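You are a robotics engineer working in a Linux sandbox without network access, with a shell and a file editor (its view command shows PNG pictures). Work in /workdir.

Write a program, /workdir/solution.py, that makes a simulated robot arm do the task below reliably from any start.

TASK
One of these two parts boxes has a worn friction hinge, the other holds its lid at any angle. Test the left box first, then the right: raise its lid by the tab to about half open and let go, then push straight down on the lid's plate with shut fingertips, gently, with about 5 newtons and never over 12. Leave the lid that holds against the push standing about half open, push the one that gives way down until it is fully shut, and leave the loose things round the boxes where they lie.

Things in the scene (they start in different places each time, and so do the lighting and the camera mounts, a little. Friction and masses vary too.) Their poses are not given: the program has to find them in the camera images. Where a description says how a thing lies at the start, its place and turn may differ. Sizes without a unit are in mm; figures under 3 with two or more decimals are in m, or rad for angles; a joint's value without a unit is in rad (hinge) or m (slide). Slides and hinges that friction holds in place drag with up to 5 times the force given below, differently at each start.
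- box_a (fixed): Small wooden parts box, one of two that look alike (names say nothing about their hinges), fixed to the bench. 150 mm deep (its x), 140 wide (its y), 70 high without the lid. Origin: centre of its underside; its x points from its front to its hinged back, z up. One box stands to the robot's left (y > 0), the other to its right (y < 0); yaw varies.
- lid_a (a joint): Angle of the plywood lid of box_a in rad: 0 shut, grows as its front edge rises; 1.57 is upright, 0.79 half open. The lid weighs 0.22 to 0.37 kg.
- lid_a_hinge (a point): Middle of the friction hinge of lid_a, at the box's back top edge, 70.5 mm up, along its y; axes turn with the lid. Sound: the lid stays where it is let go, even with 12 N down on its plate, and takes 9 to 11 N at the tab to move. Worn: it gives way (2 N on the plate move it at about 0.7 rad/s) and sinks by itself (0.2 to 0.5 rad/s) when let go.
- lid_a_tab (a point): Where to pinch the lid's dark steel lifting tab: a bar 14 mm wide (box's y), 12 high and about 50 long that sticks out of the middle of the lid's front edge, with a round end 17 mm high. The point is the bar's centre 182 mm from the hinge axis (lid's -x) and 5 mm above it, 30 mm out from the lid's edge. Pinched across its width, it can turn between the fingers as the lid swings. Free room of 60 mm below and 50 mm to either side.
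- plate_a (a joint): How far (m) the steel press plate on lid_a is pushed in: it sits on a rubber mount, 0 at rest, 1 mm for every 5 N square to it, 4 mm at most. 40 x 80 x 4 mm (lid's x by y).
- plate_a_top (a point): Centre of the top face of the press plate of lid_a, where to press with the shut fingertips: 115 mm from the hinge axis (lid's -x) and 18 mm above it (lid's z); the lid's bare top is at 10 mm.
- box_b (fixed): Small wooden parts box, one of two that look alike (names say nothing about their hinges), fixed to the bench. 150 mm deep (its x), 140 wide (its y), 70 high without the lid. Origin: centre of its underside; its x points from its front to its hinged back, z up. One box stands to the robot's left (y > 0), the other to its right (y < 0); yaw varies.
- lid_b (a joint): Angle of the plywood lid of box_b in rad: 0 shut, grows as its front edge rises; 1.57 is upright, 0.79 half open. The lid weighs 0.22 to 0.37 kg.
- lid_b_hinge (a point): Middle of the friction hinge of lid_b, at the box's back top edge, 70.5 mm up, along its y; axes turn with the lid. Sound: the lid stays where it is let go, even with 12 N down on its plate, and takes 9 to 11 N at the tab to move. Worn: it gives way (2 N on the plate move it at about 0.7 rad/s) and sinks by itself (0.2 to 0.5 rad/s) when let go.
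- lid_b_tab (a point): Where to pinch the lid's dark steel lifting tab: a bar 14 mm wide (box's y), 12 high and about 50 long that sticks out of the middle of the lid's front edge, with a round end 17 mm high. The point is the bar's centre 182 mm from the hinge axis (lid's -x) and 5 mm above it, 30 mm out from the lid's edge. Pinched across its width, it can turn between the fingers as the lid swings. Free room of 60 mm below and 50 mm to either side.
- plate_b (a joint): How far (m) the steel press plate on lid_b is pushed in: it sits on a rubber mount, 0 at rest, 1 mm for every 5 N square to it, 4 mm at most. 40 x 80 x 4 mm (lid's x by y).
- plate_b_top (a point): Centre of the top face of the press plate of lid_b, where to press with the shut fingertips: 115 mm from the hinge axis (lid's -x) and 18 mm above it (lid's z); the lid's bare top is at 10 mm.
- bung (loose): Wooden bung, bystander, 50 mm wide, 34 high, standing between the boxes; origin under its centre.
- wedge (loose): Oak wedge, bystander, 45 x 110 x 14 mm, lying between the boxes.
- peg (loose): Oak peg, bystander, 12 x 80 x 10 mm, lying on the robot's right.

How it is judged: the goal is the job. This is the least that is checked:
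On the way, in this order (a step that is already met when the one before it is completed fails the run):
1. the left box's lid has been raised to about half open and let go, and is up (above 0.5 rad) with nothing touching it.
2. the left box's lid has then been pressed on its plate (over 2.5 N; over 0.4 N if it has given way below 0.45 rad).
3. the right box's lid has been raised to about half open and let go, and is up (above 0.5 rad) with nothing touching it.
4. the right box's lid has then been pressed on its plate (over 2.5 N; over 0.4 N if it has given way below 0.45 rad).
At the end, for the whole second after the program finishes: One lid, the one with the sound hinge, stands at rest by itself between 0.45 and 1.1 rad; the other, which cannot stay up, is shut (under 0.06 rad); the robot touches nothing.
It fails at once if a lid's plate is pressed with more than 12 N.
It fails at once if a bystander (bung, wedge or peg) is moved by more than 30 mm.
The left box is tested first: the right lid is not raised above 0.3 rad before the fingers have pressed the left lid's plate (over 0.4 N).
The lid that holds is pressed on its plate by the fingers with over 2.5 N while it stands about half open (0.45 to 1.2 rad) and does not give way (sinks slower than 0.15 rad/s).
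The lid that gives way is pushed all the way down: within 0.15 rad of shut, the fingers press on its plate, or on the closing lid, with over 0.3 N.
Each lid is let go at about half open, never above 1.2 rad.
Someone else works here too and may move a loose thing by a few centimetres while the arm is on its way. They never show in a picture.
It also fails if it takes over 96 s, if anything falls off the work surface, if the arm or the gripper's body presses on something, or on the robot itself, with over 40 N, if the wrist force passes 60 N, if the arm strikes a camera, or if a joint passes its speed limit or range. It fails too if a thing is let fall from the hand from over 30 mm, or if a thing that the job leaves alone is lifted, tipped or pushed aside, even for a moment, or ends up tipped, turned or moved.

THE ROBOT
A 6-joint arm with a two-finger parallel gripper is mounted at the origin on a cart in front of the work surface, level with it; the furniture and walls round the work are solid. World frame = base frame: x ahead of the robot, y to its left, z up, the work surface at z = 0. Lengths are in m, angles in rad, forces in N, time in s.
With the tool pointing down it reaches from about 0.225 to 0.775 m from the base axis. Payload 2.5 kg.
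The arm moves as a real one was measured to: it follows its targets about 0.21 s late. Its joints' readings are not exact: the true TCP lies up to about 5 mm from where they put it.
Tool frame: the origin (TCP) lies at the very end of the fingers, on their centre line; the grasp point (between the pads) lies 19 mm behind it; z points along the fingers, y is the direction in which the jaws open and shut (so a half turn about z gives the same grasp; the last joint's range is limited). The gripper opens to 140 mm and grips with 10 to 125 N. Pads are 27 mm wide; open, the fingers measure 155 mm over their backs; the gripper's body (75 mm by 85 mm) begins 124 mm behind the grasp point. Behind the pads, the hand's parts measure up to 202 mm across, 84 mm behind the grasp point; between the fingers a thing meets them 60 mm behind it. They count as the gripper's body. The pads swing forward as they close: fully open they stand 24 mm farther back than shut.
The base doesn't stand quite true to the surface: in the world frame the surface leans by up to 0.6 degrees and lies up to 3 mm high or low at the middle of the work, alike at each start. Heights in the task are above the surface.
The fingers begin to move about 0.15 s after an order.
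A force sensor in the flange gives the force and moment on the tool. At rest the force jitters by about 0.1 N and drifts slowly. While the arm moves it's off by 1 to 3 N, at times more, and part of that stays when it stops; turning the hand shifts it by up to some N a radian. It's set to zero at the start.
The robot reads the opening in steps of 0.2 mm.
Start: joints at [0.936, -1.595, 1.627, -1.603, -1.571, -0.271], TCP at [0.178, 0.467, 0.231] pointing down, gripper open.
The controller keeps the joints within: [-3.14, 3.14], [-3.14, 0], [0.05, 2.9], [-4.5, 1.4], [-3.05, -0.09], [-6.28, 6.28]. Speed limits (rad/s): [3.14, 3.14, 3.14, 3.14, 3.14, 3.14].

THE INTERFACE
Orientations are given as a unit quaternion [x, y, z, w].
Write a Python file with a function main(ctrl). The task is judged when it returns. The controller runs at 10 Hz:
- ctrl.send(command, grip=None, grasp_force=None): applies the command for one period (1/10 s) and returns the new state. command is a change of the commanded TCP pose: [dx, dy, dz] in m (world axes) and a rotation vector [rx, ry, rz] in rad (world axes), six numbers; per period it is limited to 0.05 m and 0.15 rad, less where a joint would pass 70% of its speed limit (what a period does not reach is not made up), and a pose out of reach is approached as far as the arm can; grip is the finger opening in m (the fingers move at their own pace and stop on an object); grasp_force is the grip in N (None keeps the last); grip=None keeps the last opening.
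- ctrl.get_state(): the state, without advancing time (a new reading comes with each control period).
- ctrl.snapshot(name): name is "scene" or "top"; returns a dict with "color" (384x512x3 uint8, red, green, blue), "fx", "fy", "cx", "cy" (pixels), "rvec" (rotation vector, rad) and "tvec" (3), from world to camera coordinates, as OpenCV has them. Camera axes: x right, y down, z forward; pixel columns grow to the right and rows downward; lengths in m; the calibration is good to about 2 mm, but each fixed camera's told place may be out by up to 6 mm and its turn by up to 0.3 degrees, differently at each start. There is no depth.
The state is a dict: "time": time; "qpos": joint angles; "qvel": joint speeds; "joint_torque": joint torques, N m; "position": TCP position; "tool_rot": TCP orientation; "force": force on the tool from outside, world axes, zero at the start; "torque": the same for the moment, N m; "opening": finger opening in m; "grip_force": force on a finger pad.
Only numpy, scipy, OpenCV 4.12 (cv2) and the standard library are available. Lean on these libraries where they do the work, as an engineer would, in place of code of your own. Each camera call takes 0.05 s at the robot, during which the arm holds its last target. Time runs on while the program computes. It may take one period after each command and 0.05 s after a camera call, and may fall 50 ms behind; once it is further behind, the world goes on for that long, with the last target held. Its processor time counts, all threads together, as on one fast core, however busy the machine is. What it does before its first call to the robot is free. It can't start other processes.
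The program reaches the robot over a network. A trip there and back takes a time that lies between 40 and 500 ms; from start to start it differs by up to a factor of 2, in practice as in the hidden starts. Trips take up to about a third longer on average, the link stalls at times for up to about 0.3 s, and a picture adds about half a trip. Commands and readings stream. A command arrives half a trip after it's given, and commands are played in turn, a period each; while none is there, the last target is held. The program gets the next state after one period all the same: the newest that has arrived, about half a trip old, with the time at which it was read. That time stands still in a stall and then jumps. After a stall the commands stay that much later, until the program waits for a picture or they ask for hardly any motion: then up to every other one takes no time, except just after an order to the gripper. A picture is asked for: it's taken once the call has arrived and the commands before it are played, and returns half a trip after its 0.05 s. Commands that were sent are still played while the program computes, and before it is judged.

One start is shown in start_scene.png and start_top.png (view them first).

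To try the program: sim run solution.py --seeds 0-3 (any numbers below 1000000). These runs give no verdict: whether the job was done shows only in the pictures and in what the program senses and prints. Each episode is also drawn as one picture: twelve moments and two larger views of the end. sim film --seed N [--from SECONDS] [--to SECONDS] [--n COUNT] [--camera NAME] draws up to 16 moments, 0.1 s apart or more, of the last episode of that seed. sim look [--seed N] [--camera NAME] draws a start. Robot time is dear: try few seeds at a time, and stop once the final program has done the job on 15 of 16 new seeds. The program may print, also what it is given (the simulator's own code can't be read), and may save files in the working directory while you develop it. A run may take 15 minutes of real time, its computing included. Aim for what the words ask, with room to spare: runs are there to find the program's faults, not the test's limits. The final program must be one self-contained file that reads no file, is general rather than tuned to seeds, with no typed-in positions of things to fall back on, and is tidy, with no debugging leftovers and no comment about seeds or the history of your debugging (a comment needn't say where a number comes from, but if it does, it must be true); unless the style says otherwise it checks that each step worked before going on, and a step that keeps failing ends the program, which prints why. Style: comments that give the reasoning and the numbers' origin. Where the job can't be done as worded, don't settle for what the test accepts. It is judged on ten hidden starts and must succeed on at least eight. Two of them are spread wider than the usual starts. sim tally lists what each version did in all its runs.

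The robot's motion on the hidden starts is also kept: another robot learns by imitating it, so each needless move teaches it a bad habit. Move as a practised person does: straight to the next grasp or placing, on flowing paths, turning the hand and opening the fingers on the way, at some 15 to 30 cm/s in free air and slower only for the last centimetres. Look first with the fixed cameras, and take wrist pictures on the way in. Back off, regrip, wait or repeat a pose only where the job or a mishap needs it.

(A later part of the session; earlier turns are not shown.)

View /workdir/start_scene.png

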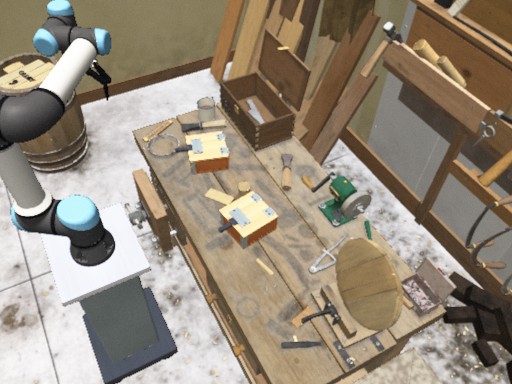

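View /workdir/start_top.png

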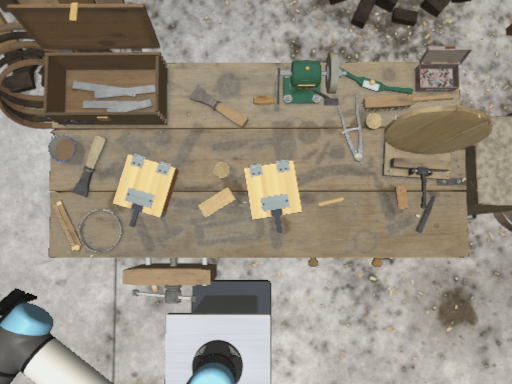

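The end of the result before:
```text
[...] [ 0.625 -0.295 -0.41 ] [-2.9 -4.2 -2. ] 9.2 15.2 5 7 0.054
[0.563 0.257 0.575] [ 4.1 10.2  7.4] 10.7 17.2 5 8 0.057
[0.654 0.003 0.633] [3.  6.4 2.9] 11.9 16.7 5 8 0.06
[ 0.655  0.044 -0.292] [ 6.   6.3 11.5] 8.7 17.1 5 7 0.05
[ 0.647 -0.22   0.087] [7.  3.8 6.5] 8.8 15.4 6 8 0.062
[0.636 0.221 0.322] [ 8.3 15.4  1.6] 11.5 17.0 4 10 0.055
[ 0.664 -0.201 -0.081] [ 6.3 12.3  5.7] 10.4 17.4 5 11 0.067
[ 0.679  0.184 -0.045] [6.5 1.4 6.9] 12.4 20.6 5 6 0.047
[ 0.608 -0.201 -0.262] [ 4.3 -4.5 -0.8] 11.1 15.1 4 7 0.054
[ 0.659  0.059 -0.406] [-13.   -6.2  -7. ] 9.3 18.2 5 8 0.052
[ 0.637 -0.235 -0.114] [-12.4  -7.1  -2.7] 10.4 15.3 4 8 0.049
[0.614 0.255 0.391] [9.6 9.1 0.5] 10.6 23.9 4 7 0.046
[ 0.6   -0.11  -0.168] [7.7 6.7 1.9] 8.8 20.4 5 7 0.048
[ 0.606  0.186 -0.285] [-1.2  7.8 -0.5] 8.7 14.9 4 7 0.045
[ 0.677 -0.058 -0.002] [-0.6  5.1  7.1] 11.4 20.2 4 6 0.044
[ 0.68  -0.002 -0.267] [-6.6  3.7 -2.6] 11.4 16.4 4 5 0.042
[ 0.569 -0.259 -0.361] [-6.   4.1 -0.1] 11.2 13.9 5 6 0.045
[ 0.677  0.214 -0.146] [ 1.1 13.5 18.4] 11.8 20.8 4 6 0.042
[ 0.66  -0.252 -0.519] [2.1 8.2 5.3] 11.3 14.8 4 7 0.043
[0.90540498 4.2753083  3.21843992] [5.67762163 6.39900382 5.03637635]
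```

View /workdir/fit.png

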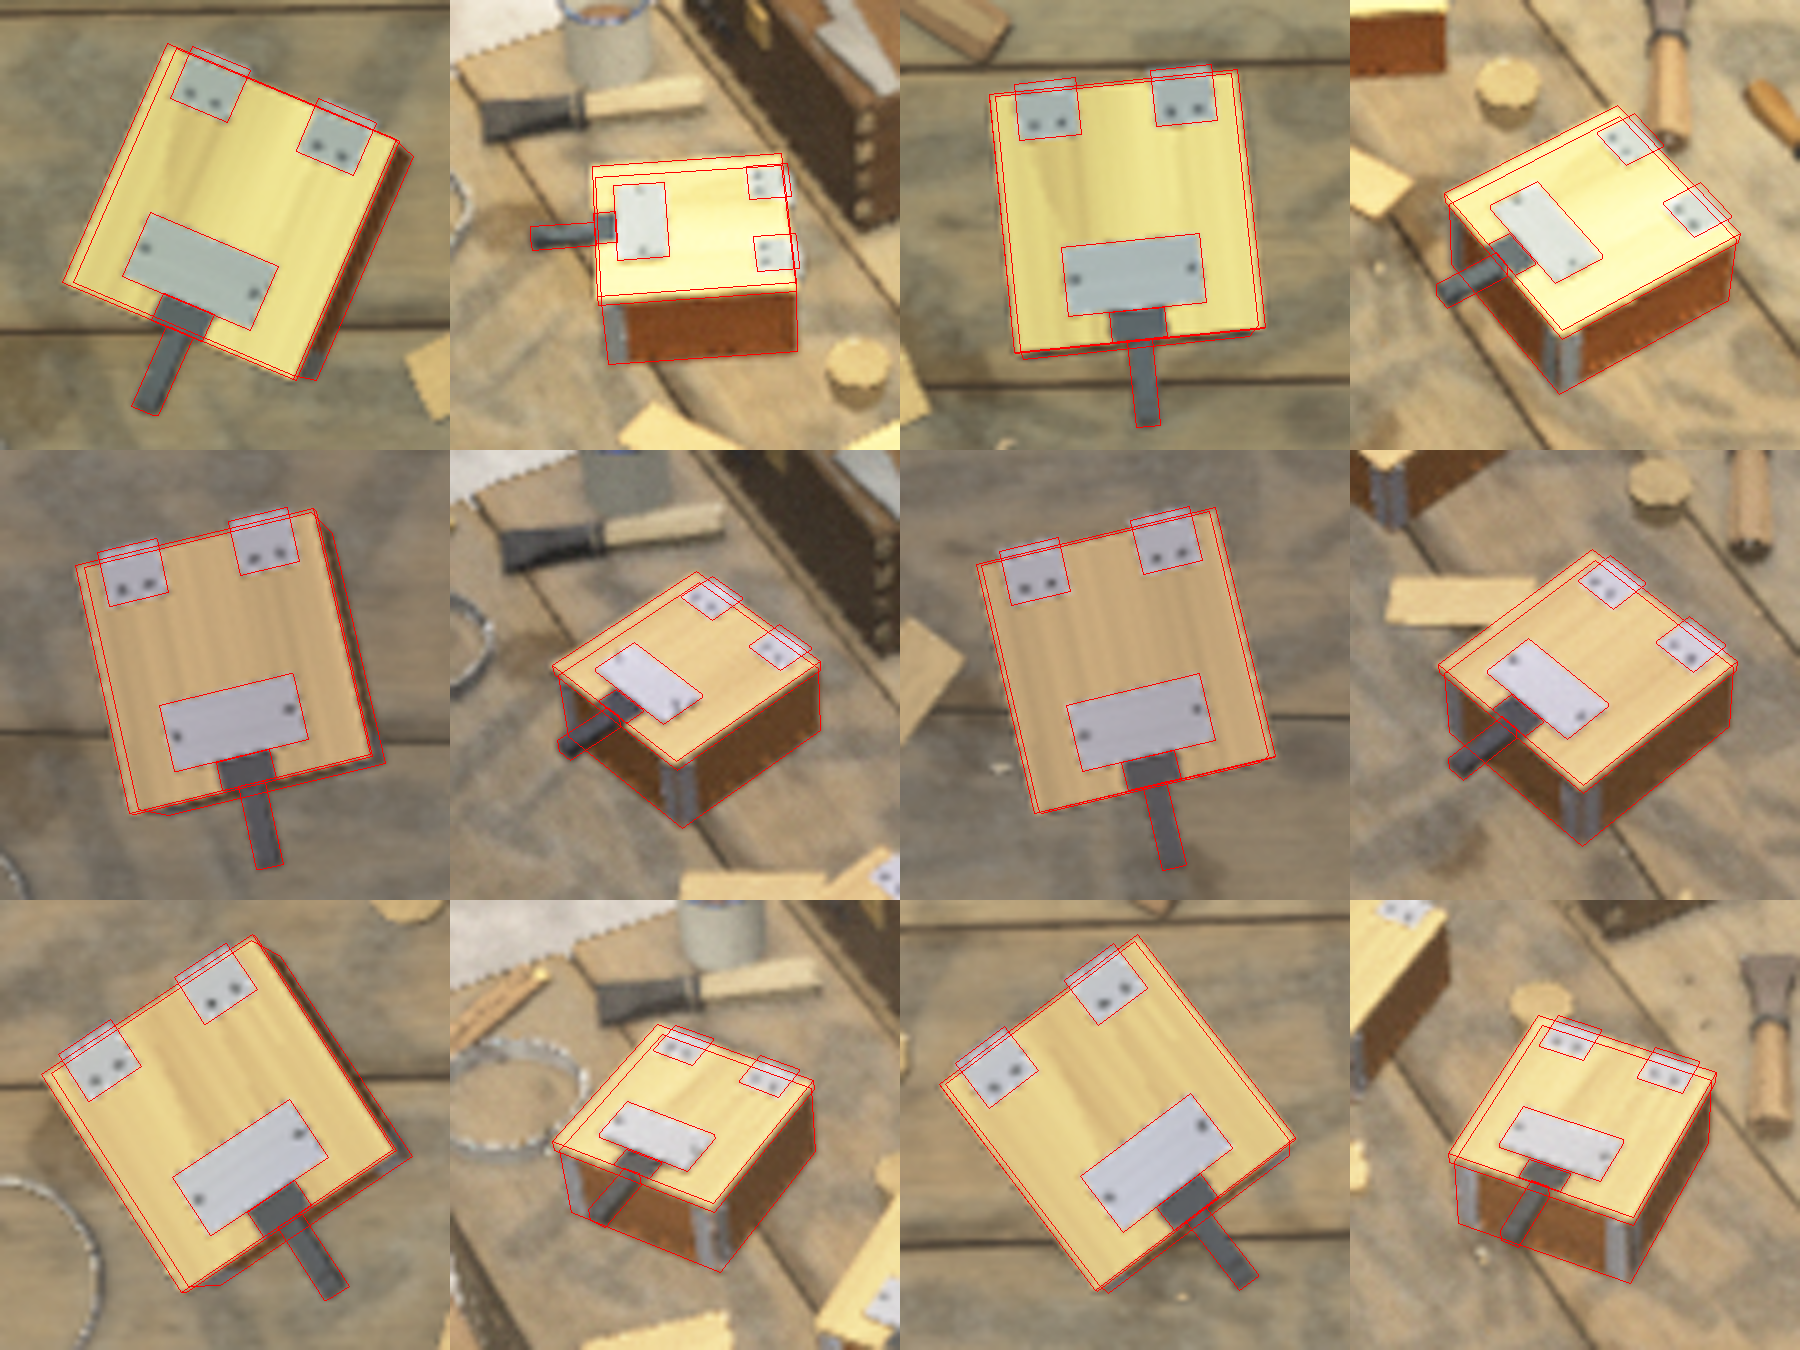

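```bash
cd /workdir; mkdir -p logs; sed -n '1,/^if __name__/p' vision.py | sed '$d' > exp1.py; sed -n '/^def plan/,/^if __name__/p' v0.py | sed '$d' >> exp1.py; cat >> exp1.py <<'E'
import pickle,time
from scipy.interpolate import BPoly
LOG=[]
class Arm:
    def __init__(s,ctrl):
        s.c=ctrl; s.s=ctrl.get_state(); s.p=s.s['position'].copy()
        R=Rotation.from_quat(s.s['tool_rot']).as_matrix(); s.yaw=np.arctan2(R[1,0],R[0,0]); s.tag=''; s.g=.14
    def step(s,p=None,yaw=None,grip=None,force=None):
        p=s.p if p is None else p; yaw=s.yaw if yaw is None else yaw
        s.s=s.c.send([*(p-s.p),0,0,yaw-s.yaw],grip=grip,grasp_force=force); s.p=p.copy(); s.yaw=yaw
        if grip is not None:s.g=grip
        LOG.append(dict(s.s,cmd=s.p,tag=s.tag,g=s.g,box=s.box))
    def glide(s,pts,v=.25,yaw=None,grip=None,gat=0):
        c=BPoly(np.array([s.p,*pts])[:,None],[0,1])(np.linspace(0,1,100))
        L=np.r_[0,np.cumsum(np.linalg.norm(np.diff(c,axis=0),axis=1))]
        n=int(np.ceil((L[-1]/v*1.5+.2)*10)); y0=s.yaw; yaw=y0 if yaw is None else yaw
        for k in range(1,n+1):
            u=k/n; u=u*u*(3-2*u)
            s.step(np.array([np.interp(u*L[-1],L,c[:,i]) for i in range(3)]),y0+(yaw-y0)*min(1,u/.85),grip if u>=gat else None)
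def lid(b,ang,r,h):
    x=-r*np.cos(ang)+h*np.sin(ang); z=r*np.sin(ang)+h*np.cos(ang)
    return np.array([b[0]+x*np.cos(b[2]),b[1]+x*np.sin(b[2]),HINGE_HEIGHT+z])
Z=np.array([0,0,1.])
def main(ctrl):
    try: run(ctrl)
    finally: pickle.dump(LOG,open('/workdir/logs/e%d.pkl'%int(time.time()*1000),'wb'))
def run(ctrl):
    top,sc=ctrl.snapshot('top'),ctrl.snapshot('scene')
    boxes=[]
    for x,y,a,*_ in coarse(top):
        r=fit(top,np.array([x+.075*np.cos(a),y+.075*np.sin(a),a])).x; r2=fit(sc,r).x
        boxes.append(r+(r2-r)*[.42,.3,.3]); print(boxes[-1],r2-r)
    A=Arm(ctrl)
    for b in boxes:
        A.box=b; ex=np.array([np.cos(b[2]),np.sin(b[2]),0]); ey=np.cross(Z,ex)
        pin=lambda a:lid(b,a,.186,.005)-.013*Z
        A.tag='app'; t=pin(0)
        A.glide([t+.2*Z-.03*ex,t+.08*Z,t],yaw=b[2],grip=.05)
        A.tag='settle'
        for i in range(5):A.step()
        f0=A.s['force']
        A.tag='close'
        for i in range(12):A.step(grip=0,force=10)
        A.tag='centre'
        for i in range(15):
            d=ey*np.clip((A.s['force']-f0)@ey*.00005,-.001,.001); b[:2]+=d[:2]; A.step(A.p+d)
        A.tag='firm'
        for i in range(5):A.step(grip=0,force=35)
        A.tag='lift'
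        for u in np.linspace(0,1,19)[1:]:
            A.step(pin(.82*u*u*(3-2*u)))
            if np.linalg.norm(A.s['force'])>40: return
        A.tag='held'
        for i in range(10):A.step()
        A.tag='open'
        for i in range(6):A.step(grip=.035)
        A.tag='hop'
        tip=lambda a:lid(b,a,.115,.018)+.0135*ex
        t=tip(.82)+.015*Z
        A.glide([A.p+.03*Z+.03*ex,t+.04*Z,t],v=.15,grip=0,gat=.4)
        for i in range(6):A.step()
        f0=A.s['force']
        A.tag='creep'
        for i in range(90):
            A.step(A.p-.0003*Z)
            if (A.s['force']-f0)[2]>3: break
        else:
            A.tag='down'; t=lid(b,0,.115,.018)+.012*Z
            A.glide([t+.03*Z,t],v=.15)
            for i in range(6):A.step()
            f0=A.s['force']; A.tag='creep2'
            for i in range(100):
                A.step(A.p-.0002*Z)
                if (A.s['force']-f0)[2]>3: break
        A.tag='hold'
        for i in range(12):A.step()
        A.tag='up'
        A.glide([A.p+.05*Z,np.r_[A.p[:2],.27]])
E
cat > show.py <<'E'
import pickle,sys,glob,numpy as np
f=sorted(glob.glob('logs/*.pkl'))[int(sys.argv[1])]
skip=sys.argv[2].split(',') if len(sys.argv)>2 else []
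for i,s in enumerate(pickle.load(open(f,'rb'))):
    if s['tag'] in skip: continue
    b=s['box'];c,n=np.cos(b[2]),np.sin(b[2]);R=np.array([[c,n,0],[-n,c,0],[0,0,1]]);o=np.array([b[0],b[1],.0705])
    F=lambda v,w:' '.join(w%x for x in v)
    print('%3d %5.2f %-6s c %s p %s F %s g %3.0f o %5.1f gf %4.1f'%(i,s['time'],s['tag'],F(R@(s['cmd']-o)*1e3,'%6.1f'),F(R@(s['position']-o)*1e3,'%6.1f'),F(R@s['force'],'%5.1f'),s['g']*1e3,s['opening']*1e3,s['grip_force']))
E
sim run exp1.py --seeds 0; python3 show.py -1 x > o.txt; head -215 o.txt
```

```bash
cd /workdir; tail -n +216 o.txt; ls pics
```

```text
seed 0: ran (55.04 s, 0.12 s of it while the program computed)
  peaks (forces smoothed over 0.04 s; joint_speed as a share of its limit): {'wrist_N': 27.56, 'joint_speed': 0.22}
  printed:
    [ 0.66909189  0.1771978  -0.4088383 ] [-0.00173556  0.01272599  0.01032141]
    [ 0.6594039  -0.23050219  0.11349901] [-0.00294753  0.00528747 -0.00190863]
seed 0 drawn, picture: /workdir/pics/film_25_0.png
1 run
  0  0.61 app    c -564.6   83.4  160.8 p -566.0   83.7  160.7 F   0.1   0.2   0.3 g  50 o 140.0 gf  0.0
  1  0.71 app    c -560.4   82.5  161.2 p -566.0   83.7  160.7 F  -0.2  -0.2   0.0 g  50 o 140.0 gf  0.0
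  2  0.79 app    c -553.7   81.2  161.7 p -565.6   83.6  160.7 F  -0.4   0.4  -0.4 g  50 o 136.1 gf  0.0
  3  0.91 app    c -544.5   79.3  162.5 p -563.4   83.1  160.9 F  -0.3   0.1  -0.6 g  50 o 107.2 gf  0.0
  4  0.99 app    c -533.2   77.1  163.2 p -560.2   82.5  161.2 F  -0.5   0.6  -0.5 g  50 o  86.3 gf  0.0
  5  1.11 app    c -519.9   74.4  164.1 p -553.1   81.1  161.8 F  -0.3   0.6  -0.5 g  50 o  57.3 gf  0.0
  6  1.19 app    c -504.8   71.4  164.8 p -546.1   79.7  162.3 F  -0.1   0.3  -0.1 g  50 o  50.0 gf  0.0
  7  1.30 app    c -488.1   68.0  165.4 p -534.7   77.5  163.1 F  -0.2  -0.1  -0.1 g  50 o  50.0 gf  0.0
  8  1.39 app    c -469.9   64.4  165.7 p -523.1   75.3  163.8 F   0.4   0.9  -0.5 g  50 o  50.0 gf  0.0
  9  1.49 app    c -450.5   60.5  165.7 p -508.8   72.5  164.5 F   2.1   0.7  -0.1 g  50 o  50.0 gf  0.0
 10  1.60 app    c -430.0   56.5  165.2 p -492.7   69.3  165.1 F   1.7   1.2  -0.1 g  50 o  50.0 gf  0.0
 11  1.68 app    c -408.7   52.3  164.2 p -479.0   66.7  165.4 F   2.3   0.3  -0.2 g  50 o  50.0 gf  0.0
 12  1.81 app    c -386.8   48.1  162.3 p -456.1   62.2  165.5 F   3.3   0.5  -0.5 g  50 o  50.0 gf  0.0
 13  1.91 app    c -364.5   43.7  159.6 p -436.2   58.4  165.1 F   4.9  -0.2   0.0 g  50 o  50.0 gf  0.0
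 14  1.99 app    c -342.0   39.5  155.8 p -418.9   55.1  164.4 F   5.1   0.2   0.1 g  50 o  50.0 gf  0.0
 15  2.10 app    c -319.7   35.2  150.8 p -395.7   50.6  162.7 F   5.7  -0.7   0.6 g  50 o  50.0 gf  0.0
 16  2.21 app    c -297.8   31.2  144.2 p -371.9   46.1  160.0 F   5.5  -1.7   0.3 g  50 o  50.0 gf  0.0
 17  2.30 app    c -276.8   27.3  136.0 p -351.5   42.2  156.8 F   7.0  -0.9   0.6 g  50 o  50.0 gf  0.0
 18  2.40 app    c -257.1   23.8  126.0 p -329.3   38.0  152.2 F   8.2  -2.1  -0.4 g  50 o  50.0 gf  0.0
 19  2.48 app    c -239.2   20.7  114.0 p -311.1   34.6  147.3 F   8.6  -3.1  -0.0 g  50 o  50.0 gf  0.0
 20  2.60 app    c -223.8   18.1  100.2 p -286.3   30.0  138.6 F   9.5  -4.2   0.2 g  50 o  50.0 gf  0.0
 21  2.71 app    c -211.3   16.1   85.1 p -264.7   26.1  128.4 F   9.9  -3.9  -0.2 g  50 o  50.0 gf  0.0
 22  2.81 app    c -201.8   14.7   69.3 p -246.5   22.8  117.0 F  11.0  -5.0   0.1 g  50 o  50.0 gf  0.0
 23  2.89 app    c -195.1   13.7   53.6 p -233.0   20.5  106.3 F  11.5  -6.5   0.8 g  50 o  50.0 gf  0.0
 24  3.01 app    c -190.8   13.2   38.8 p -217.2   17.7   89.6 F  11.1  -7.8   0.6 g  50 o  50.0 gf  0.0
 25  3.11 app    c -188.3   12.9   25.4 p -206.6   16.0   74.4 F  12.1  -6.1   0.3 g  50 o  50.0 gf  0.0
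 26  3.18 app    c -186.9   12.8   14.0 p -200.6   15.0   62.9 F  11.9  -7.9  -0.1 g  50 o  50.0 gf  0.0
 27  3.31 app    c -186.3   12.8    4.6 p -193.5   13.9   44.4 F  12.5  -8.0  -0.2 g  50 o  50.0 gf  0.0
 28  3.40 app    c -186.1   12.8   -2.2 p -190.3   13.4   32.0 F  11.6  -8.1   0.5 g  50 o  50.0 gf  0.0
 29  3.48 app    c -186.0   12.8   -6.5 p -188.4   13.2   21.8 F  11.5  -7.4   0.1 g  50 o  50.0 gf  0.0
 30  3.61 app    c -186.0   12.8   -8.0 p -186.9   12.9    9.2 F  11.6  -7.8  -0.9 g  50 o  50.0 gf  0.0
 31  3.71 settle c -186.0   12.8   -8.0 p -186.4   12.8    1.7 F  11.9  -8.1  -0.2 g  50 o  50.0 gf  0.0
 32  3.81 settle c -186.0   12.8   -8.0 p -186.2   12.8   -3.3 F  11.9  -8.0  -0.4 g  50 o  50.0 gf  0.0
 33  3.91 settle c -186.0   12.8   -8.0 p -186.1   12.7   -6.1 F  11.9  -7.6  -0.1 g  50 o  50.0 gf  0.0
 34  4.00 settle c -186.0   12.8   -8.0 p -186.1   12.7   -7.2 F  11.2  -7.7   0.2 g  50 o  50.0 gf  0.0
 35  4.10 settle c -186.0   12.8   -8.0 p -186.0   12.8   -7.7 F  11.6  -7.9   0.4 g  50 o  50.0 gf  0.0
 36  4.21 close  c -186.0   12.8   -8.0 p -186.0   12.8   -7.9 F  11.6  -7.8   0.3 g   0 o  50.0 gf  0.0
 37  4.30 close  c -186.0   12.8   -8.0 p -186.0   12.8   -8.0 F  11.6  -7.7   0.5 g   0 o  50.0 gf  0.0
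 38  4.41 close  c -186.0   12.8   -8.0 p -186.0   12.8   -8.0 F  11.8  -7.5   0.5 g   0 o  47.7 gf  0.0
 39  4.50 close  c -186.0   12.8   -8.0 p -185.9   11.6   -8.0 F   6.5 -26.6  14.8 g   0 o  31.6 gf  9.2
 40  4.61 close  c -186.0   12.8   -8.0 p -185.9   11.0   -7.9 F   6.1 -25.9  13.7 g   0 o  30.3 gf  9.1
 41  4.71 close  c -186.0   12.8   -8.0 p -185.9   11.0   -7.9 F   6.2 -25.9  13.6 g   0 o  30.3 gf  9.1
 42  4.81 close  c -186.0   12.8   -8.0 p -185.9   11.0   -7.9 F   6.1 -26.1  13.6 g   0 o  30.3 gf  9.1
 43  4.91 close  c -186.0   12.8   -8.0 p -185.9   11.0   -7.9 F   6.4 -25.8  13.4 g   0 o  30.3 gf  9.1
 44  4.99 close  c -186.0   12.8   -8.0 p -185.9   11.0   -7.9 F   6.4 -26.0  13.7 g   0 o  30.3 gf  9.1
 45  5.11 close  c -186.0   12.8   -8.0 p -185.9   11.0   -7.9 F   6.2 -26.1  13.8 g   0 o  30.3 gf  9.1
 46  5.20 close  c -186.0   12.8   -8.0 p -185.9   11.0   -7.9 F   6.0 -25.9  13.4 g   0 o  30.3 gf  9.1
 47  5.31 close  c -186.0   12.8   -8.0 p -185.9   11.0   -7.9 F   6.1 -25.9  13.4 g   0 o  30.3 gf  9.1
 48  5.41 centre c -186.0   11.9   -8.0 p -185.9   11.0   -7.9 F   6.1 -25.8  13.6 g   0 o  30.3 gf  9.1
 49  5.51 centre c -186.0   11.0   -8.0 p -185.9   11.0   -7.9 F   6.1 -25.9  13.7 g   0 o  30.3 gf  9.1
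 50  5.61 centre c -186.0   10.1   -8.0 p -185.9   10.7   -7.9 F   6.0 -25.6  14.2 g   0 o  29.9 gf  9.1
 51  5.71 centre c -186.0    9.2   -8.0 p -185.9   10.2   -7.8 F   6.0 -26.0  14.7 g   0 o  28.6 gf  9.1
 52  5.79 centre c -186.0    8.3   -8.0 p -185.9    9.6   -7.8 F   5.9 -26.0  15.5 g   0 o  27.6 gf  9.1
 53  5.89 centre c -186.0    7.4   -8.0 p -185.9    8.8   -7.7 F   5.3 -26.0  15.9 g   0 o  25.9 gf  9.1
 54  6.00 centre c -186.0    6.5   -8.0 p -185.9    7.9   -7.7 F   5.5 -25.6  16.7 g   0 o  24.0 gf  9.1
 55  6.11 centre c -186.0    5.6   -8.0 p -185.8    6.8   -7.7 F   6.1 -26.0  14.9 g   0 o  21.9 gf  9.3
 56  6.21 centre c -186.0    4.7   -8.0 p -185.8    5.9   -7.8 F   6.2 -26.2  14.8 g   0 o  20.1 gf  9.3
 57  6.29 centre c -186.0    3.8   -8.0 p -185.8    5.2   -7.8 F   6.3 -26.5  14.9 g   0 o  18.6 gf  9.4
 58  6.41 centre c -186.0    2.8   -8.0 p -185.8    4.1   -7.7 F   6.3 -26.2  15.1 g   0 o  16.5 gf  9.4
 59  6.50 centre c -186.0    1.9   -8.0 p -185.8    3.3   -7.7 F   6.0 -26.3  15.5 g   0 o  14.8 gf  9.5
 60  6.61 centre c -186.0    1.0   -8.0 p -185.8    2.6   -7.7 F   7.4 -21.1  11.8 g   0 o  13.8 gf  9.6
 61  6.70 centre c -186.0    0.3   -8.0 p -185.8    2.4   -7.7 F   9.0 -14.9   8.3 g   0 o  13.8 gf  9.6
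 62  6.81 centre c -186.0   -0.0   -8.0 p -185.8    2.1   -7.7 F  11.0  -7.8   3.7 g   0 o  13.8 gf  9.7
 63  6.90 firm   c -186.0   -0.0   -8.0 p -185.8    1.9   -7.7 F  12.1  -2.4   0.8 g   0 o  13.8 gf  9.7
 64  7.00 firm   c -186.0   -0.0   -8.0 p -185.8    1.8   -7.5 F  12.4   2.4  -0.0 g   0 o  12.3 gf 40.8
 65  7.10 firm   c -186.0   -0.0   -8.0 p -185.8    1.7   -7.5 F  13.1   5.1  -1.4 g   0 o  12.3 gf 40.7
 66  7.21 firm   c -186.0   -0.0   -8.0 p -185.8    1.6   -7.5 F  13.4   6.0  -2.1 g   0 o  12.3 gf 40.6
 67  7.31 firm   c -186.0   -0.0   -8.0 p -185.8    1.6   -7.5 F  13.9   6.7  -2.4 g   0 o  12.3 gf 40.6
 68  7.38 lift   c -186.0   -0.0   -6.6 p -185.8    1.6   -7.5 F  14.0   6.6  -2.4 g   0 o  12.3 gf 40.6
 69  7.49 lift   c -185.8    0.0   -2.8 p -185.8    1.6   -7.5 F  13.8   6.9  -2.4 g   0 o  12.3 gf 40.6
 70  7.60 lift   c -185.4   -0.0    3.3 p -185.9    1.6   -7.4 F  16.4   8.8 -10.1 g   0 o  12.3 gf 39.9
 71  7.71 lift   c -184.5   -0.0   11.2 p -185.8    1.5   -6.1 F  18.0   9.8 -12.5 g   0 o  12.3 gf 39.6
 72  7.81 lift   c -183.0    0.0   20.6 p -185.7    1.5   -2.9 F  19.7  10.3 -14.9 g   0 o  12.3 gf 39.3
 73  7.91 lift   c -180.8    0.0   31.1 p -185.3    1.5    2.2 F  18.9  10.2 -14.8 g   0 o  12.3 gf 39.2
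 74  8.01 lift   c -177.6   -0.0   42.4 p -184.6    1.5    9.2 F  18.0   8.9 -15.1 g   0 o  12.3 gf 39.2
 75  8.11 lift   c -173.6    0.0   54.1 p -183.3    1.5   17.8 F  17.1   8.6 -15.1 g   0 o  12.3 gf 39.1
 76  8.21 lift   c -168.6    0.0   65.7 p -181.4    1.4   27.6 F  14.9   7.9 -14.9 g   0 o  12.3 gf 39.0
 77  8.29 lift   c -162.8    0.0   77.0 p -179.1    1.4   36.4 F  14.7   7.3 -15.5 g   0 o  12.3 gf 39.0
 78  8.41 lift   c -156.5    0.0   87.6 p -175.1    1.3   49.3 F  12.3   5.9 -14.9 g   0 o  12.3 gf 39.0
 79  8.51 lift   c -149.9    0.0   97.3 p -170.6    1.3   60.6 F  10.2   5.9 -14.8 g   0 o  12.3 gf 39.0
 80  8.59 lift   c -143.2    0.0  105.8 p -166.4    1.2   69.9 F   9.2   4.1 -14.6 g   0 o  12.3 gf 39.0
 81  8.71 lift   c -137.0    0.0  112.9 p -159.6    1.1   82.3 F   7.5   2.5 -12.6 g   0 o  12.3 gf 39.0
 82  8.81 lift   c -131.5   -0.0  118.7 p -153.5    1.1   92.0 F   5.9   2.1 -12.5 g   0 o  12.3 gf 39.1
 83  8.91 lift   c -127.1   -0.0  122.9 p -147.2    1.0  100.8 F   4.7   0.7 -11.1 g   0 o  12.3 gf 39.2
 84  9.00 lift   c -124.3   -0.0  125.5 p -141.6    1.0  107.7 F   3.8   0.1 -10.1 g   0 o  12.3 gf 39.3
 85  9.09 lift   c -123.2    0.0  126.4 p -136.5    0.9  113.6 F   2.9  -0.3  -9.5 g   0 o  12.3 gf 39.3
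 86  9.21 held   c -123.2    0.0  126.4 p -131.2    0.9  119.2 F   2.8  -0.8  -9.5 g   0 o  12.3 gf 39.4
 87  9.31 held   c -123.2    0.0  126.4 p -128.1    0.9  122.3 F   3.3  -0.5  -9.2 g   0 o  12.3 gf 39.3
 88  9.41 held   c -123.2    0.0  126.4 p -126.3    0.9  124.0 F   3.1  -0.0  -9.2 g   0 o  12.3 gf 39.3
 89  9.45 held   c -123.2    0.0  126.4 p -125.9    0.8  124.4 F   3.3   0.0  -9.6 g   0 o  12.3 gf 39.3
 90  9.61 held   c -123.2    0.0  126.4 p -125.3    0.8  125.0 F   3.8  -0.0  -9.9 g   0 o  12.3 gf 39.4
 91  9.69 held   c -123.2    0.0  126.4 p -125.1    0.9  125.1 F   3.8   0.5 -10.3 g   0 o  12.3 gf 39.4
 92  9.81 held   c -123.2    0.0  126.4 p -125.1    0.9  125.1 F   3.7  -0.0 -10.3 g   0 o  12.3 gf 39.3
 93  9.91 held   c -123.2    0.0  126.4 p -125.1    0.9  125.1 F   3.7  -0.0 -10.4 g   0 o  12.3 gf 39.3
 94 10.01 held   c -123.2    0.0  126.4 p -125.1    0.9  125.2 F   3.8   0.1 -10.3 g   0 o  12.3 gf 39.3
 95 10.10 held   c -123.2    0.0  126.4 p -125.1    0.9  125.1 F   3.7  -0.1 -10.3 g   0 o  12.3 gf 39.3
 96 10.19 open   c -123.2    0.0  126.4 p -125.1    0.9  125.2 F   3.9   0.4 -10.2 g  35 o  12.3 gf 39.3
 97 10.31 open   c -123.2    0.0  126.4 p -125.1    0.9  125.2 F   3.8  -0.0 -10.6 g  35 o  12.3 gf 39.3
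 98 10.41 open   c -123.2    0.0  126.4 p -125.1    0.9  125.2 F   3.6   0.0 -10.4 g  35 o  12.3 gf 39.3
 99 10.51 open   c -123.2    0.0  126.4 p -123.5    0.1  126.1 F  11.6  -7.7   0.0 g  35 o  30.5 gf  0.0
100 10.61 open   c -123.2    0.0  126.4 p -123.3    0.0  126.4 F  11.3  -7.8  -0.5 g  35 o  34.9 gf  0.0
101 10.71 open   c -123.2    0.0  126.4 p -123.2    0.0  126.4 F  11.3  -7.7  -0.6 g  35 o  34.9 gf  0.0
102 10.79 hop    c -121.9    0.0  127.8 p -123.2    0.0  126.4 F  11.3  -7.7  -0.5 g  35 o  34.9 gf  0.0
103 10.91 hop    c -117.9    0.0  131.3 p -123.2   -0.0  126.4 F  11.6  -7.5  -0.4 g  35 o  34.9 gf  0.0
104 10.98 hop    c -111.4    0.0  136.1 p -123.2   -0.0  126.5 F  11.5  -7.6  -0.5 g  35 o  34.9 gf  0.0
105 11.09 hop    c -102.6    0.0  141.0 p -122.3   -0.0  127.3 F  11.2  -7.8  -0.7 g  35 o  34.9 gf  0.0
106 11.20 hop    c  -91.7   -0.0  144.7 p -119.6    0.0  129.7 F  10.7  -7.6  -0.9 g  35 o  34.9 gf  0.0
107 11.31 hop    c  -79.6   -0.0  145.6 p -114.2    0.1  133.7 F  11.0  -8.2  -0.5 g   0 o  34.9 gf  0.0
108 11.41 hop    c  -67.9    0.0  142.4 p -107.0    0.1  138.0 F  11.6  -8.2  -0.8 g   0 o  34.9 gf  0.0
109 11.50 hop    c  -59.1    0.0  135.2 p  -98.5    0.2  141.5 F  11.0  -7.9  -1.0 g   0 o  34.9 gf  0.0
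110 11.61 hop    c  -54.2    0.0  126.4 p  -86.9    0.2  143.6 F  10.9  -8.2   0.4 g   0 o  16.7 gf  0.0
111 11.71 hop    c  -52.3    0.0  118.6 p  -75.9    0.2  142.5 F  11.6  -8.0   0.8 g   0 o   0.2 gf  0.0
112 11.78 hop    c  -51.8   -0.0  113.3 p  -69.3    0.2  139.8 F  11.9  -8.0   0.8 g   0 o   0.0 gf  0.0
113 11.91 hop    c  -51.8    0.0  111.4 p  -59.5    0.1  131.2 F  12.3  -7.8   0.8 g   0 o   0.0 gf  0.0
114 12.01 hop    c  -51.8    0.0  111.4 p  -55.4   -0.0  123.9 F  12.0  -8.3  -0.5 g   0 o   0.0 gf  0.0
115 12.08 hop    c  -51.8    0.0  111.4 p  -53.7   -0.0  119.3 F  11.9  -7.7   0.1 g   0 o   0.0 gf  0.0
116 12.21 hop    c  -51.8    0.0  111.4 p  -52.4   -0.0  114.3 F  11.6  -8.0   0.3 g   0 o   0.0 gf  0.0
117 12.30 hop    c  -51.8    0.0  111.4 p  -52.1   -0.0  112.6 F  11.2  -7.6   0.0 g   0 o   0.0 gf  0.0
118 12.40 hop    c  -51.8    0.0  111.4 p  -51.9   -0.0  111.9 F  11.2  -7.7   0.5 g   0 o   0.0 gf  0.0
119 12.51 hop    c  -51.8    0.0  111.4 p  -51.8   -0.0  111.5 F  11.5  -7.4   0.3 g   0 o   0.0 gf  0.0
120 12.61 creep  c  -51.8    0.0  111.1 p  -51.8   -0.0  111.4 F  11.5  -7.7   0.5 g   0 o   0.0 gf  0.0
121 12.71 creep  c  -51.8    0.0  110.8 p  -51.8   -0.0  111.4 F  11.6  -7.6   0.5 g   0 o   0.0 gf  0.0
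122 12.79 creep  c  -51.8    0.0  110.5 p  -51.8    0.0  111.4 F  11.5  -7.4   0.4 g   0 o   0.0 gf  0.0
123 12.91 creep  c  -51.8    0.0  110.2 p  -51.8    0.0  111.2 F  11.6  -7.8   0.4 g   0 o   0.0 gf  0.0
124 13.01 creep  c  -51.8    0.0  109.9 p  -51.8   -0.0  110.9 F  11.9  -7.8   0.6 g   0 o   0.0 gf  0.0
125 13.10 creep  c  -51.8    0.0  109.6 p  -51.8   -0.0  110.7 F  11.7  -7.6   0.2 g   0 o   0.0 gf  0.0
126 13.19 creep  c  -51.8    0.0  109.3 p  -51.8    0.0  110.4 F  11.8  -7.5   0.4 g   0 o   0.0 gf  0.0
127 13.31 creep  c  -51.8    0.0  109.0 p  -51.8   -0.0  110.1 F  11.8  -7.7   0.4 g   0 o   0.0 gf  0.0
128 13.40 creep  c  -51.8    0.0  108.7 p  -51.8   -0.0  109.8 F  11.5  -7.9   0.5 g   0 o   0.0 gf  0.0
129 13.51 creep  c  -51.8    0.0  108.4 p  -51.8   -0.0  109.5 F  11.5  -7.7   0.5 g   0 o   0.0 gf  0.0
130 13.59 creep  c  -51.8    0.0  108.1 p  -51.8   -0.0  109.2 F  11.6  -7.8   0.4 g   0 o   0.0 gf  0.0
131 13.70 creep  c  -51.8    0.0  107.8 p  -51.8   -0.0  108.9 F  11.7  -7.8   0.4 g   0 o   0.0 gf  0.0
132 13.81 creep  c  -51.8    0.0  107.5 p  -51.8    0.0  108.6 F  11.4  -7.9   0.4 g   0 o   0.0 gf  0.0
133 13.89 creep  c  -51.8    0.0  107.2 p  -51.8   -0.0  108.3 F  11.7  -7.7   0.2 g   0 o   0.0 gf  0.0
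134 13.98 creep  c  -51.8    0.0  106.9 p  -51.8   -0.0  108.0 F  11.5  -7.8   0.7 g   0 o   0.0 gf  0.0
135 14.10 creep  c  -51.8    0.0  106.6 p  -51.8   -0.0  107.7 F  11.3  -7.7   0.8 g   0 o   0.0 gf  0.0
136 14.20 creep  c  -51.8    0.0  106.3 p  -51.8   -0.0  107.4 F  11.6  -7.6   0.4 g   0 o   0.0 gf  0.0
137 14.31 creep  c  -51.8    0.0  106.0 p  -51.8   -0.0  107.1 F  11.6  -7.8   0.5 g   0 o   0.0 gf  0.0
138 14.40 creep  c  -51.8    0.0  105.7 p  -51.8   -0.0  106.8 F  11.8  -7.8   0.3 g   0 o   0.0 gf  0.0
139 14.50 creep  c  -51.8    0.0  105.4 p  -51.8   -0.0  106.5 F  11.5  -7.7   0.5 g   0 o   0.0 gf  0.0
140 14.61 creep  c  -51.8    0.0  105.1 p  -51.8   -0.0  106.2 F  11.6  -8.0   0.5 g   0 o   0.0 gf  0.0
141 14.71 creep  c  -51.8    0.0  104.8 p  -51.8   -0.0  105.9 F  11.7  -7.8   0.4 g   0 o   0.0 gf  0.0
142 14.81 creep  c  -51.8    0.0  104.5 p  -51.8   -0.0  105.6 F  11.8  -7.6   0.5 g   0 o   0.0 gf  0.0
143 14.91 creep  c  -51.8    0.0  104.2 p  -51.8   -0.0  105.3 F  11.5  -7.9   0.3 g   0 o   0.0 gf  0.0
144 15.01 creep  c  -51.8    0.0  103.9 p  -51.8   -0.0  105.0 F  11.5  -8.0   0.5 g   0 o   0.0 gf  0.0
145 15.11 creep  c  -51.8    0.0  103.6 p  -51.8   -0.0  104.7 F  11.8  -7.7   0.2 g   0 o   0.0 gf  0.0
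146 15.21 creep  c  -51.8    0.0  103.3 p  -51.8   -0.0  104.4 F  11.6  -8.0   0.3 g   0 o   0.0 gf  0.0
147 15.31 creep  c  -51.8    0.0  103.0 p  -51.8   -0.0  104.1 F  11.6  -7.9   0.4 g   0 o   0.0 gf  0.0
148 15.41 creep  c  -51.8    0.0  102.7 p  -51.8    0.0  103.8 F  11.8  -8.1   0.6 g   0 o   0.0 gf  0.0
149 15.51 creep  c  -51.8    0.0  102.4 p  -51.8   -0.0  103.5 F  11.7  -8.1   0.3 g   0 o   0.0 gf  0.0
150 15.61 creep  c  -51.8    0.0  102.1 p  -51.8   -0.0  103.2 F  11.6  -8.2   0.3 g   0 o   0.0 gf  0.0
151 15.70 creep  c  -51.8    0.0  101.8 p  -51.8    0.0  102.9 F  11.7  -7.9   0.4 g   0 o   0.0 gf  0.0
152 15.81 creep  c  -51.8    0.0  101.5 p  -51.8   -0.0  102.6 F  11.9  -8.1   0.4 g   0 o   0.0 gf  0.0
153 15.91 creep  c  -51.8    0.0  101.2 p  -51.8   -0.0  102.3 F  11.5  -7.6   0.2 g   0 o   0.0 gf  0.0
154 16.00 creep  c  -51.8    0.0  100.9 p  -51.8   -0.0  102.0 F  11.9  -7.7   0.4 g   0 o   0.0 gf  0.0
155 16.11 creep  c  -51.8    0.0  100.6 p  -51.8   -0.0  101.7 F  11.7  -7.9   0.1 g   0 o   0.0 gf  0.0
156 16.21 creep  c  -51.8    0.0  100.3 p  -51.8    0.0  101.4 F  11.6  -7.9   0.2 g   0 o   0.0 gf  0.0
157 16.29 creep  c  -51.8    0.0  100.0 p  -51.8    0.0  101.1 F  11.6  -7.8   0.4 g   0 o   0.0 gf  0.0
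158 16.40 creep  c  -51.8    0.0   99.7 p  -51.8   -0.0  100.8 F  11.5  -8.0   0.3 g   0 o   0.0 gf  0.0
159 16.49 creep  c  -51.8    0.0   99.4 p  -51.8   -0.0  100.5 F  11.8  -7.9   0.4 g   0 o   0.0 gf  0.0
160 16.61 creep  c  -51.8    0.0   99.1 p  -51.8   -0.0  100.2 F  11.8  -7.6   0.1 g   0 o   0.0 gf  0.0
161 16.70 creep  c  -51.8    0.0   98.8 p  -51.8   -0.0   99.9 F  11.6  -7.7   0.2 g   0 o   0.0 gf  0.0
162 16.81 creep  c  -51.8    0.0   98.5 p  -51.8   -0.0   99.6 F  11.3  -7.5   0.2 g   0 o   0.0 gf  0.0
163 16.88 creep  c  -51.8    0.0   98.2 p  -51.8   -0.0   99.3 F  11.9  -7.7   0.4 g   0 o   0.0 gf  0.0
164 17.00 creep  c  -51.8    0.0   97.9 p  -51.8   -0.0   99.0 F  11.8  -7.9   0.4 g   0 o   0.0 gf  0.0
165 17.11 creep  c  -51.8    0.0   97.6 p  -51.8   -0.0   98.7 F  11.7  -7.7   0.7 g   0 o   0.0 gf  0.0
166 17.21 creep  c  -51.8    0.0   97.3 p  -51.8   -0.0   98.4 F  11.9  -7.7   0.2 g   0 o   0.0 gf  0.0
167 17.30 creep  c  -51.8    0.0   97.0 p  -51.8    0.0   98.1 F  11.7  -8.0   0.3 g   0 o   0.0 gf  0.0
168 17.39 creep  c  -51.8    0.0   96.7 p  -51.8   -0.0   97.8 F  12.1  -8.0   0.4 g   0 o   0.0 gf  0.0
169 17.51 creep  c  -51.8    0.0   96.4 p  -51.8   -0.0   97.5 F  11.9  -8.2   0.2 g   0 o   0.0 gf  0.0
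170 17.57 creep  c  -51.8    0.0   96.1 p  -51.8   -0.0   97.3 F  11.6  -8.2   0.2 g   0 o   0.0 gf  0.0
171 17.69 creep  c  -51.8    0.0   95.8 p  -51.8   -0.0   96.9 F  11.7  -8.0  -0.0 g   0 o   0.0 gf  0.0
172 17.79 creep  c  -51.8    0.0   95.5 p  -51.8   -0.0   96.6 F  11.6  -8.0   0.1 g   0 o   0.0 gf  0.0
173 17.90 creep  c  -51.8    0.0   95.2 p  -51.8   -0.0   96.3 F  11.5  -7.8   0.2 g   0 o   0.0 gf  0.0
174 18.01 creep  c  -51.8    0.0   94.9 p  -51.8   -0.0   96.0 F  11.7  -8.0   0.4 g   0 o   0.0 gf  0.0
175 18.10 creep  c  -51.8    0.0   94.6 p  -51.8   -0.0   95.7 F  11.9  -7.9   0.2 g   0 o   0.0 gf  0.0
176 18.21 creep  c  -51.8    0.0   94.3 p  -51.8   -0.0   95.4 F  11.4  -7.9   0.1 g   0 o   0.0 gf  0.0
177 18.31 creep  c  -51.8    0.0   94.0 p  -51.8   -0.0   95.1 F  11.8  -8.1   0.6 g   0 o   0.0 gf  0.0
178 18.38 creep  c  -51.8    0.0   93.7 p  -51.8   -0.0   94.9 F  11.6  -7.8   0.4 g   0 o   0.0 gf  0.0
179 18.50 creep  c  -51.8    0.0   93.4 p  -51.8   -0.0   94.5 F  11.8  -8.2   0.4 g   0 o   0.0 gf  0.0
180 18.61 creep  c  -51.8    0.0   93.1 p  -51.8   -0.0   94.2 F  11.7  -8.2   0.5 g   0 o   0.0 gf  0.0
181 18.68 creep  c  -51.8    0.0   92.8 p  -51.8    0.0   94.0 F  11.9  -7.8   1.0 g   0 o   0.0 gf  0.2
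182 18.80 creep  c  -51.8    0.0   92.5 p  -51.7    0.0   93.7 F  11.7  -7.9   1.3 g   0 o  -0.0 gf  0.5
183 18.89 creep  c  -51.8    0.0   92.2 p  -51.7    0.0   93.5 F  11.9  -7.9   2.5 g   0 o  -0.0 gf  0.7
184 18.98 creep  c  -51.8    0.0   91.9 p  -51.7    0.0   93.3 F  11.7  -8.3   2.7 g   0 o  -0.0 gf  0.9
185 19.11 creep  c  -51.8    0.0   91.6 p  -51.6    0.1   93.0 F  12.0  -8.3   3.9 g   0 o  -0.0 gf  1.2
186 19.21 hold   c  -51.8    0.0   91.6 p  -51.6    0.1   92.8 F  11.8  -8.2   4.3 g   0 o  -0.0 gf  1.5
187 19.31 hold   c  -51.8    0.0   91.6 p  -51.6    0.1   92.6 F  11.9  -8.2   5.1 g   0 o  -0.0 gf  1.7
188 19.41 hold   c  -51.8    0.0   91.6 p  -51.5    0.1   92.4 F  11.7  -8.2   5.8 g   0 o  -0.0 gf  1.9
189 19.51 hold   c  -51.8    0.0   91.6 p  -51.5    0.1   92.3 F  11.9  -8.4   5.9 g   0 o  -0.0 gf  2.0
190 19.61 hold   c  -51.8    0.0   91.6 p  -51.5    0.1   92.2 F  11.8  -8.1   5.9 g   0 o  -0.0 gf  2.0
191 19.71 hold   c  -51.8    0.0   91.6 p  -51.5    0.1   92.2 F  11.6  -8.2   6.4 g   0 o  -0.0 gf  2.1
192 19.79 hold   c  -51.8    0.0   91.6 p  -51.5    0.1   92.2 F  11.6  -8.1   6.3 g   0 o  -0.0 gf  2.1
193 19.91 hold   c  -51.8    0.0   91.6 p  -51.5    0.1   92.2 F  11.8  -8.2   6.2 g   0 o  -0.0 gf  2.1
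194 20.01 hold   c  -51.8    0.0   91.6 p  -51.5    0.1   92.2 F  11.6  -8.2   6.1 g   0 o  -0.0 gf  2.1
195 20.11 hold   c  -51.8    0.0   91.6 p  -51.5    0.1   92.2 F  12.0  -8.3   6.3 g   0 o  -0.0 gf  2.1
196 20.19 hold   c  -51.8    0.0   91.6 p  -51.5    0.1   92.2 F  11.9  -8.2   6.3 g   0 o  -0.0 gf  2.1
197 20.31 hold   c  -51.8    0.0   91.6 p  -51.5    0.1   92.2 F  11.5  -8.0   6.3 g   0 o  -0.0 gf  2.1
198 20.40 up     c  -51.8   -0.0   95.3 p  -51.5    0.1   92.2 F  11.6  -8.3   6.2 g   0 o  -0.0 gf  2.1
199 20.51 up     c  -51.8    0.0  105.2 p  -51.5    0.1   92.2 F  11.8  -8.1   6.2 g   0 o  -0.0 gf  2.1
200 20.60 up     c  -51.8    0.0  119.5 p  -51.5    0.1   92.5 F  13.3  -7.8   3.6 g   0 o  -0.0 gf  1.6
201 20.70 up     c  -51.8    0.0  136.6 p  -51.7   -0.1   94.5 F  11.9  -7.6  -1.2 g   0 o  -0.0 gf  0.0
202 20.81 up     c  -51.8    0.0  154.5 p  -51.9   -0.0  101.4 F  11.2  -8.2  -1.1 g   0 o  -0.0 gf  0.0
203 20.89 up     c  -51.8    0.0  171.5 p  -51.7    0.0  110.4 F  12.1  -8.3  -1.3 g   0 o  -0.0 gf  0.0
204 21.01 up     c  -51.8    0.0  185.9 p  -51.6    0.1  126.9 F  11.2  -7.7  -1.0 g   0 o  -0.0 gf  0.0
205 21.09 up     c  -51.8   -0.0  195.8 p  -51.4    0.2  140.4 F  12.5  -7.7  -0.7 g   0 o  -0.0 gf  0.0
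206 21.20 up     c  -51.8    0.0  199.5 p  -51.3    0.3  158.4 F  11.9  -7.8   0.2 g   0 o  -0.0 gf  0.0
207 21.31 app    c    4.0  420.0  199.5 p    5.1  421.1  174.8 F   5.8 -12.4  -0.6 g  50 o  -0.0 gf  0.0
208 21.41 app    c    2.3  416.9  199.4 p    5.0  421.1  186.6 F   6.3 -11.7   0.4 g  50 o  -0.0 gf  0.0
209 21.51 app    c   -0.4  411.7  199.3 p    4.8  421.0  193.8 F   6.1 -12.1  -0.4 g  50 o  -0.0 gf  0.0
210 21.59 app    c   -4.1  404.7  199.1 p    4.3  420.4  196.8 F   6.5 -12.4  -0.6 g  50 o  14.0 gf  0.0
211 21.71 app    c   -8.6  396.0  198.9 p    2.9  417.9  198.5 F   6.5 -12.1  -0.6 g  50 o  43.3 gf  0.0
212 21.81 app    c  -14.0  385.7  198.6 p    0.8  414.0  198.9 F   6.9 -11.7  -0.2 g  50 o  50.0 gf  0.0
213 21.89 app    c  -20.2  373.9  198.1 p   -1.6  409.3  199.1 F   6.6 -12.2  -0.2 g  50 o  50.0 gf  0.0
214 22.01 app    c  -27.1  360.7  197.5 p   -6.1  400.7  199.0 F   6.8 -11.3   0.2 g  50 o  50.0 gf  0.0
```

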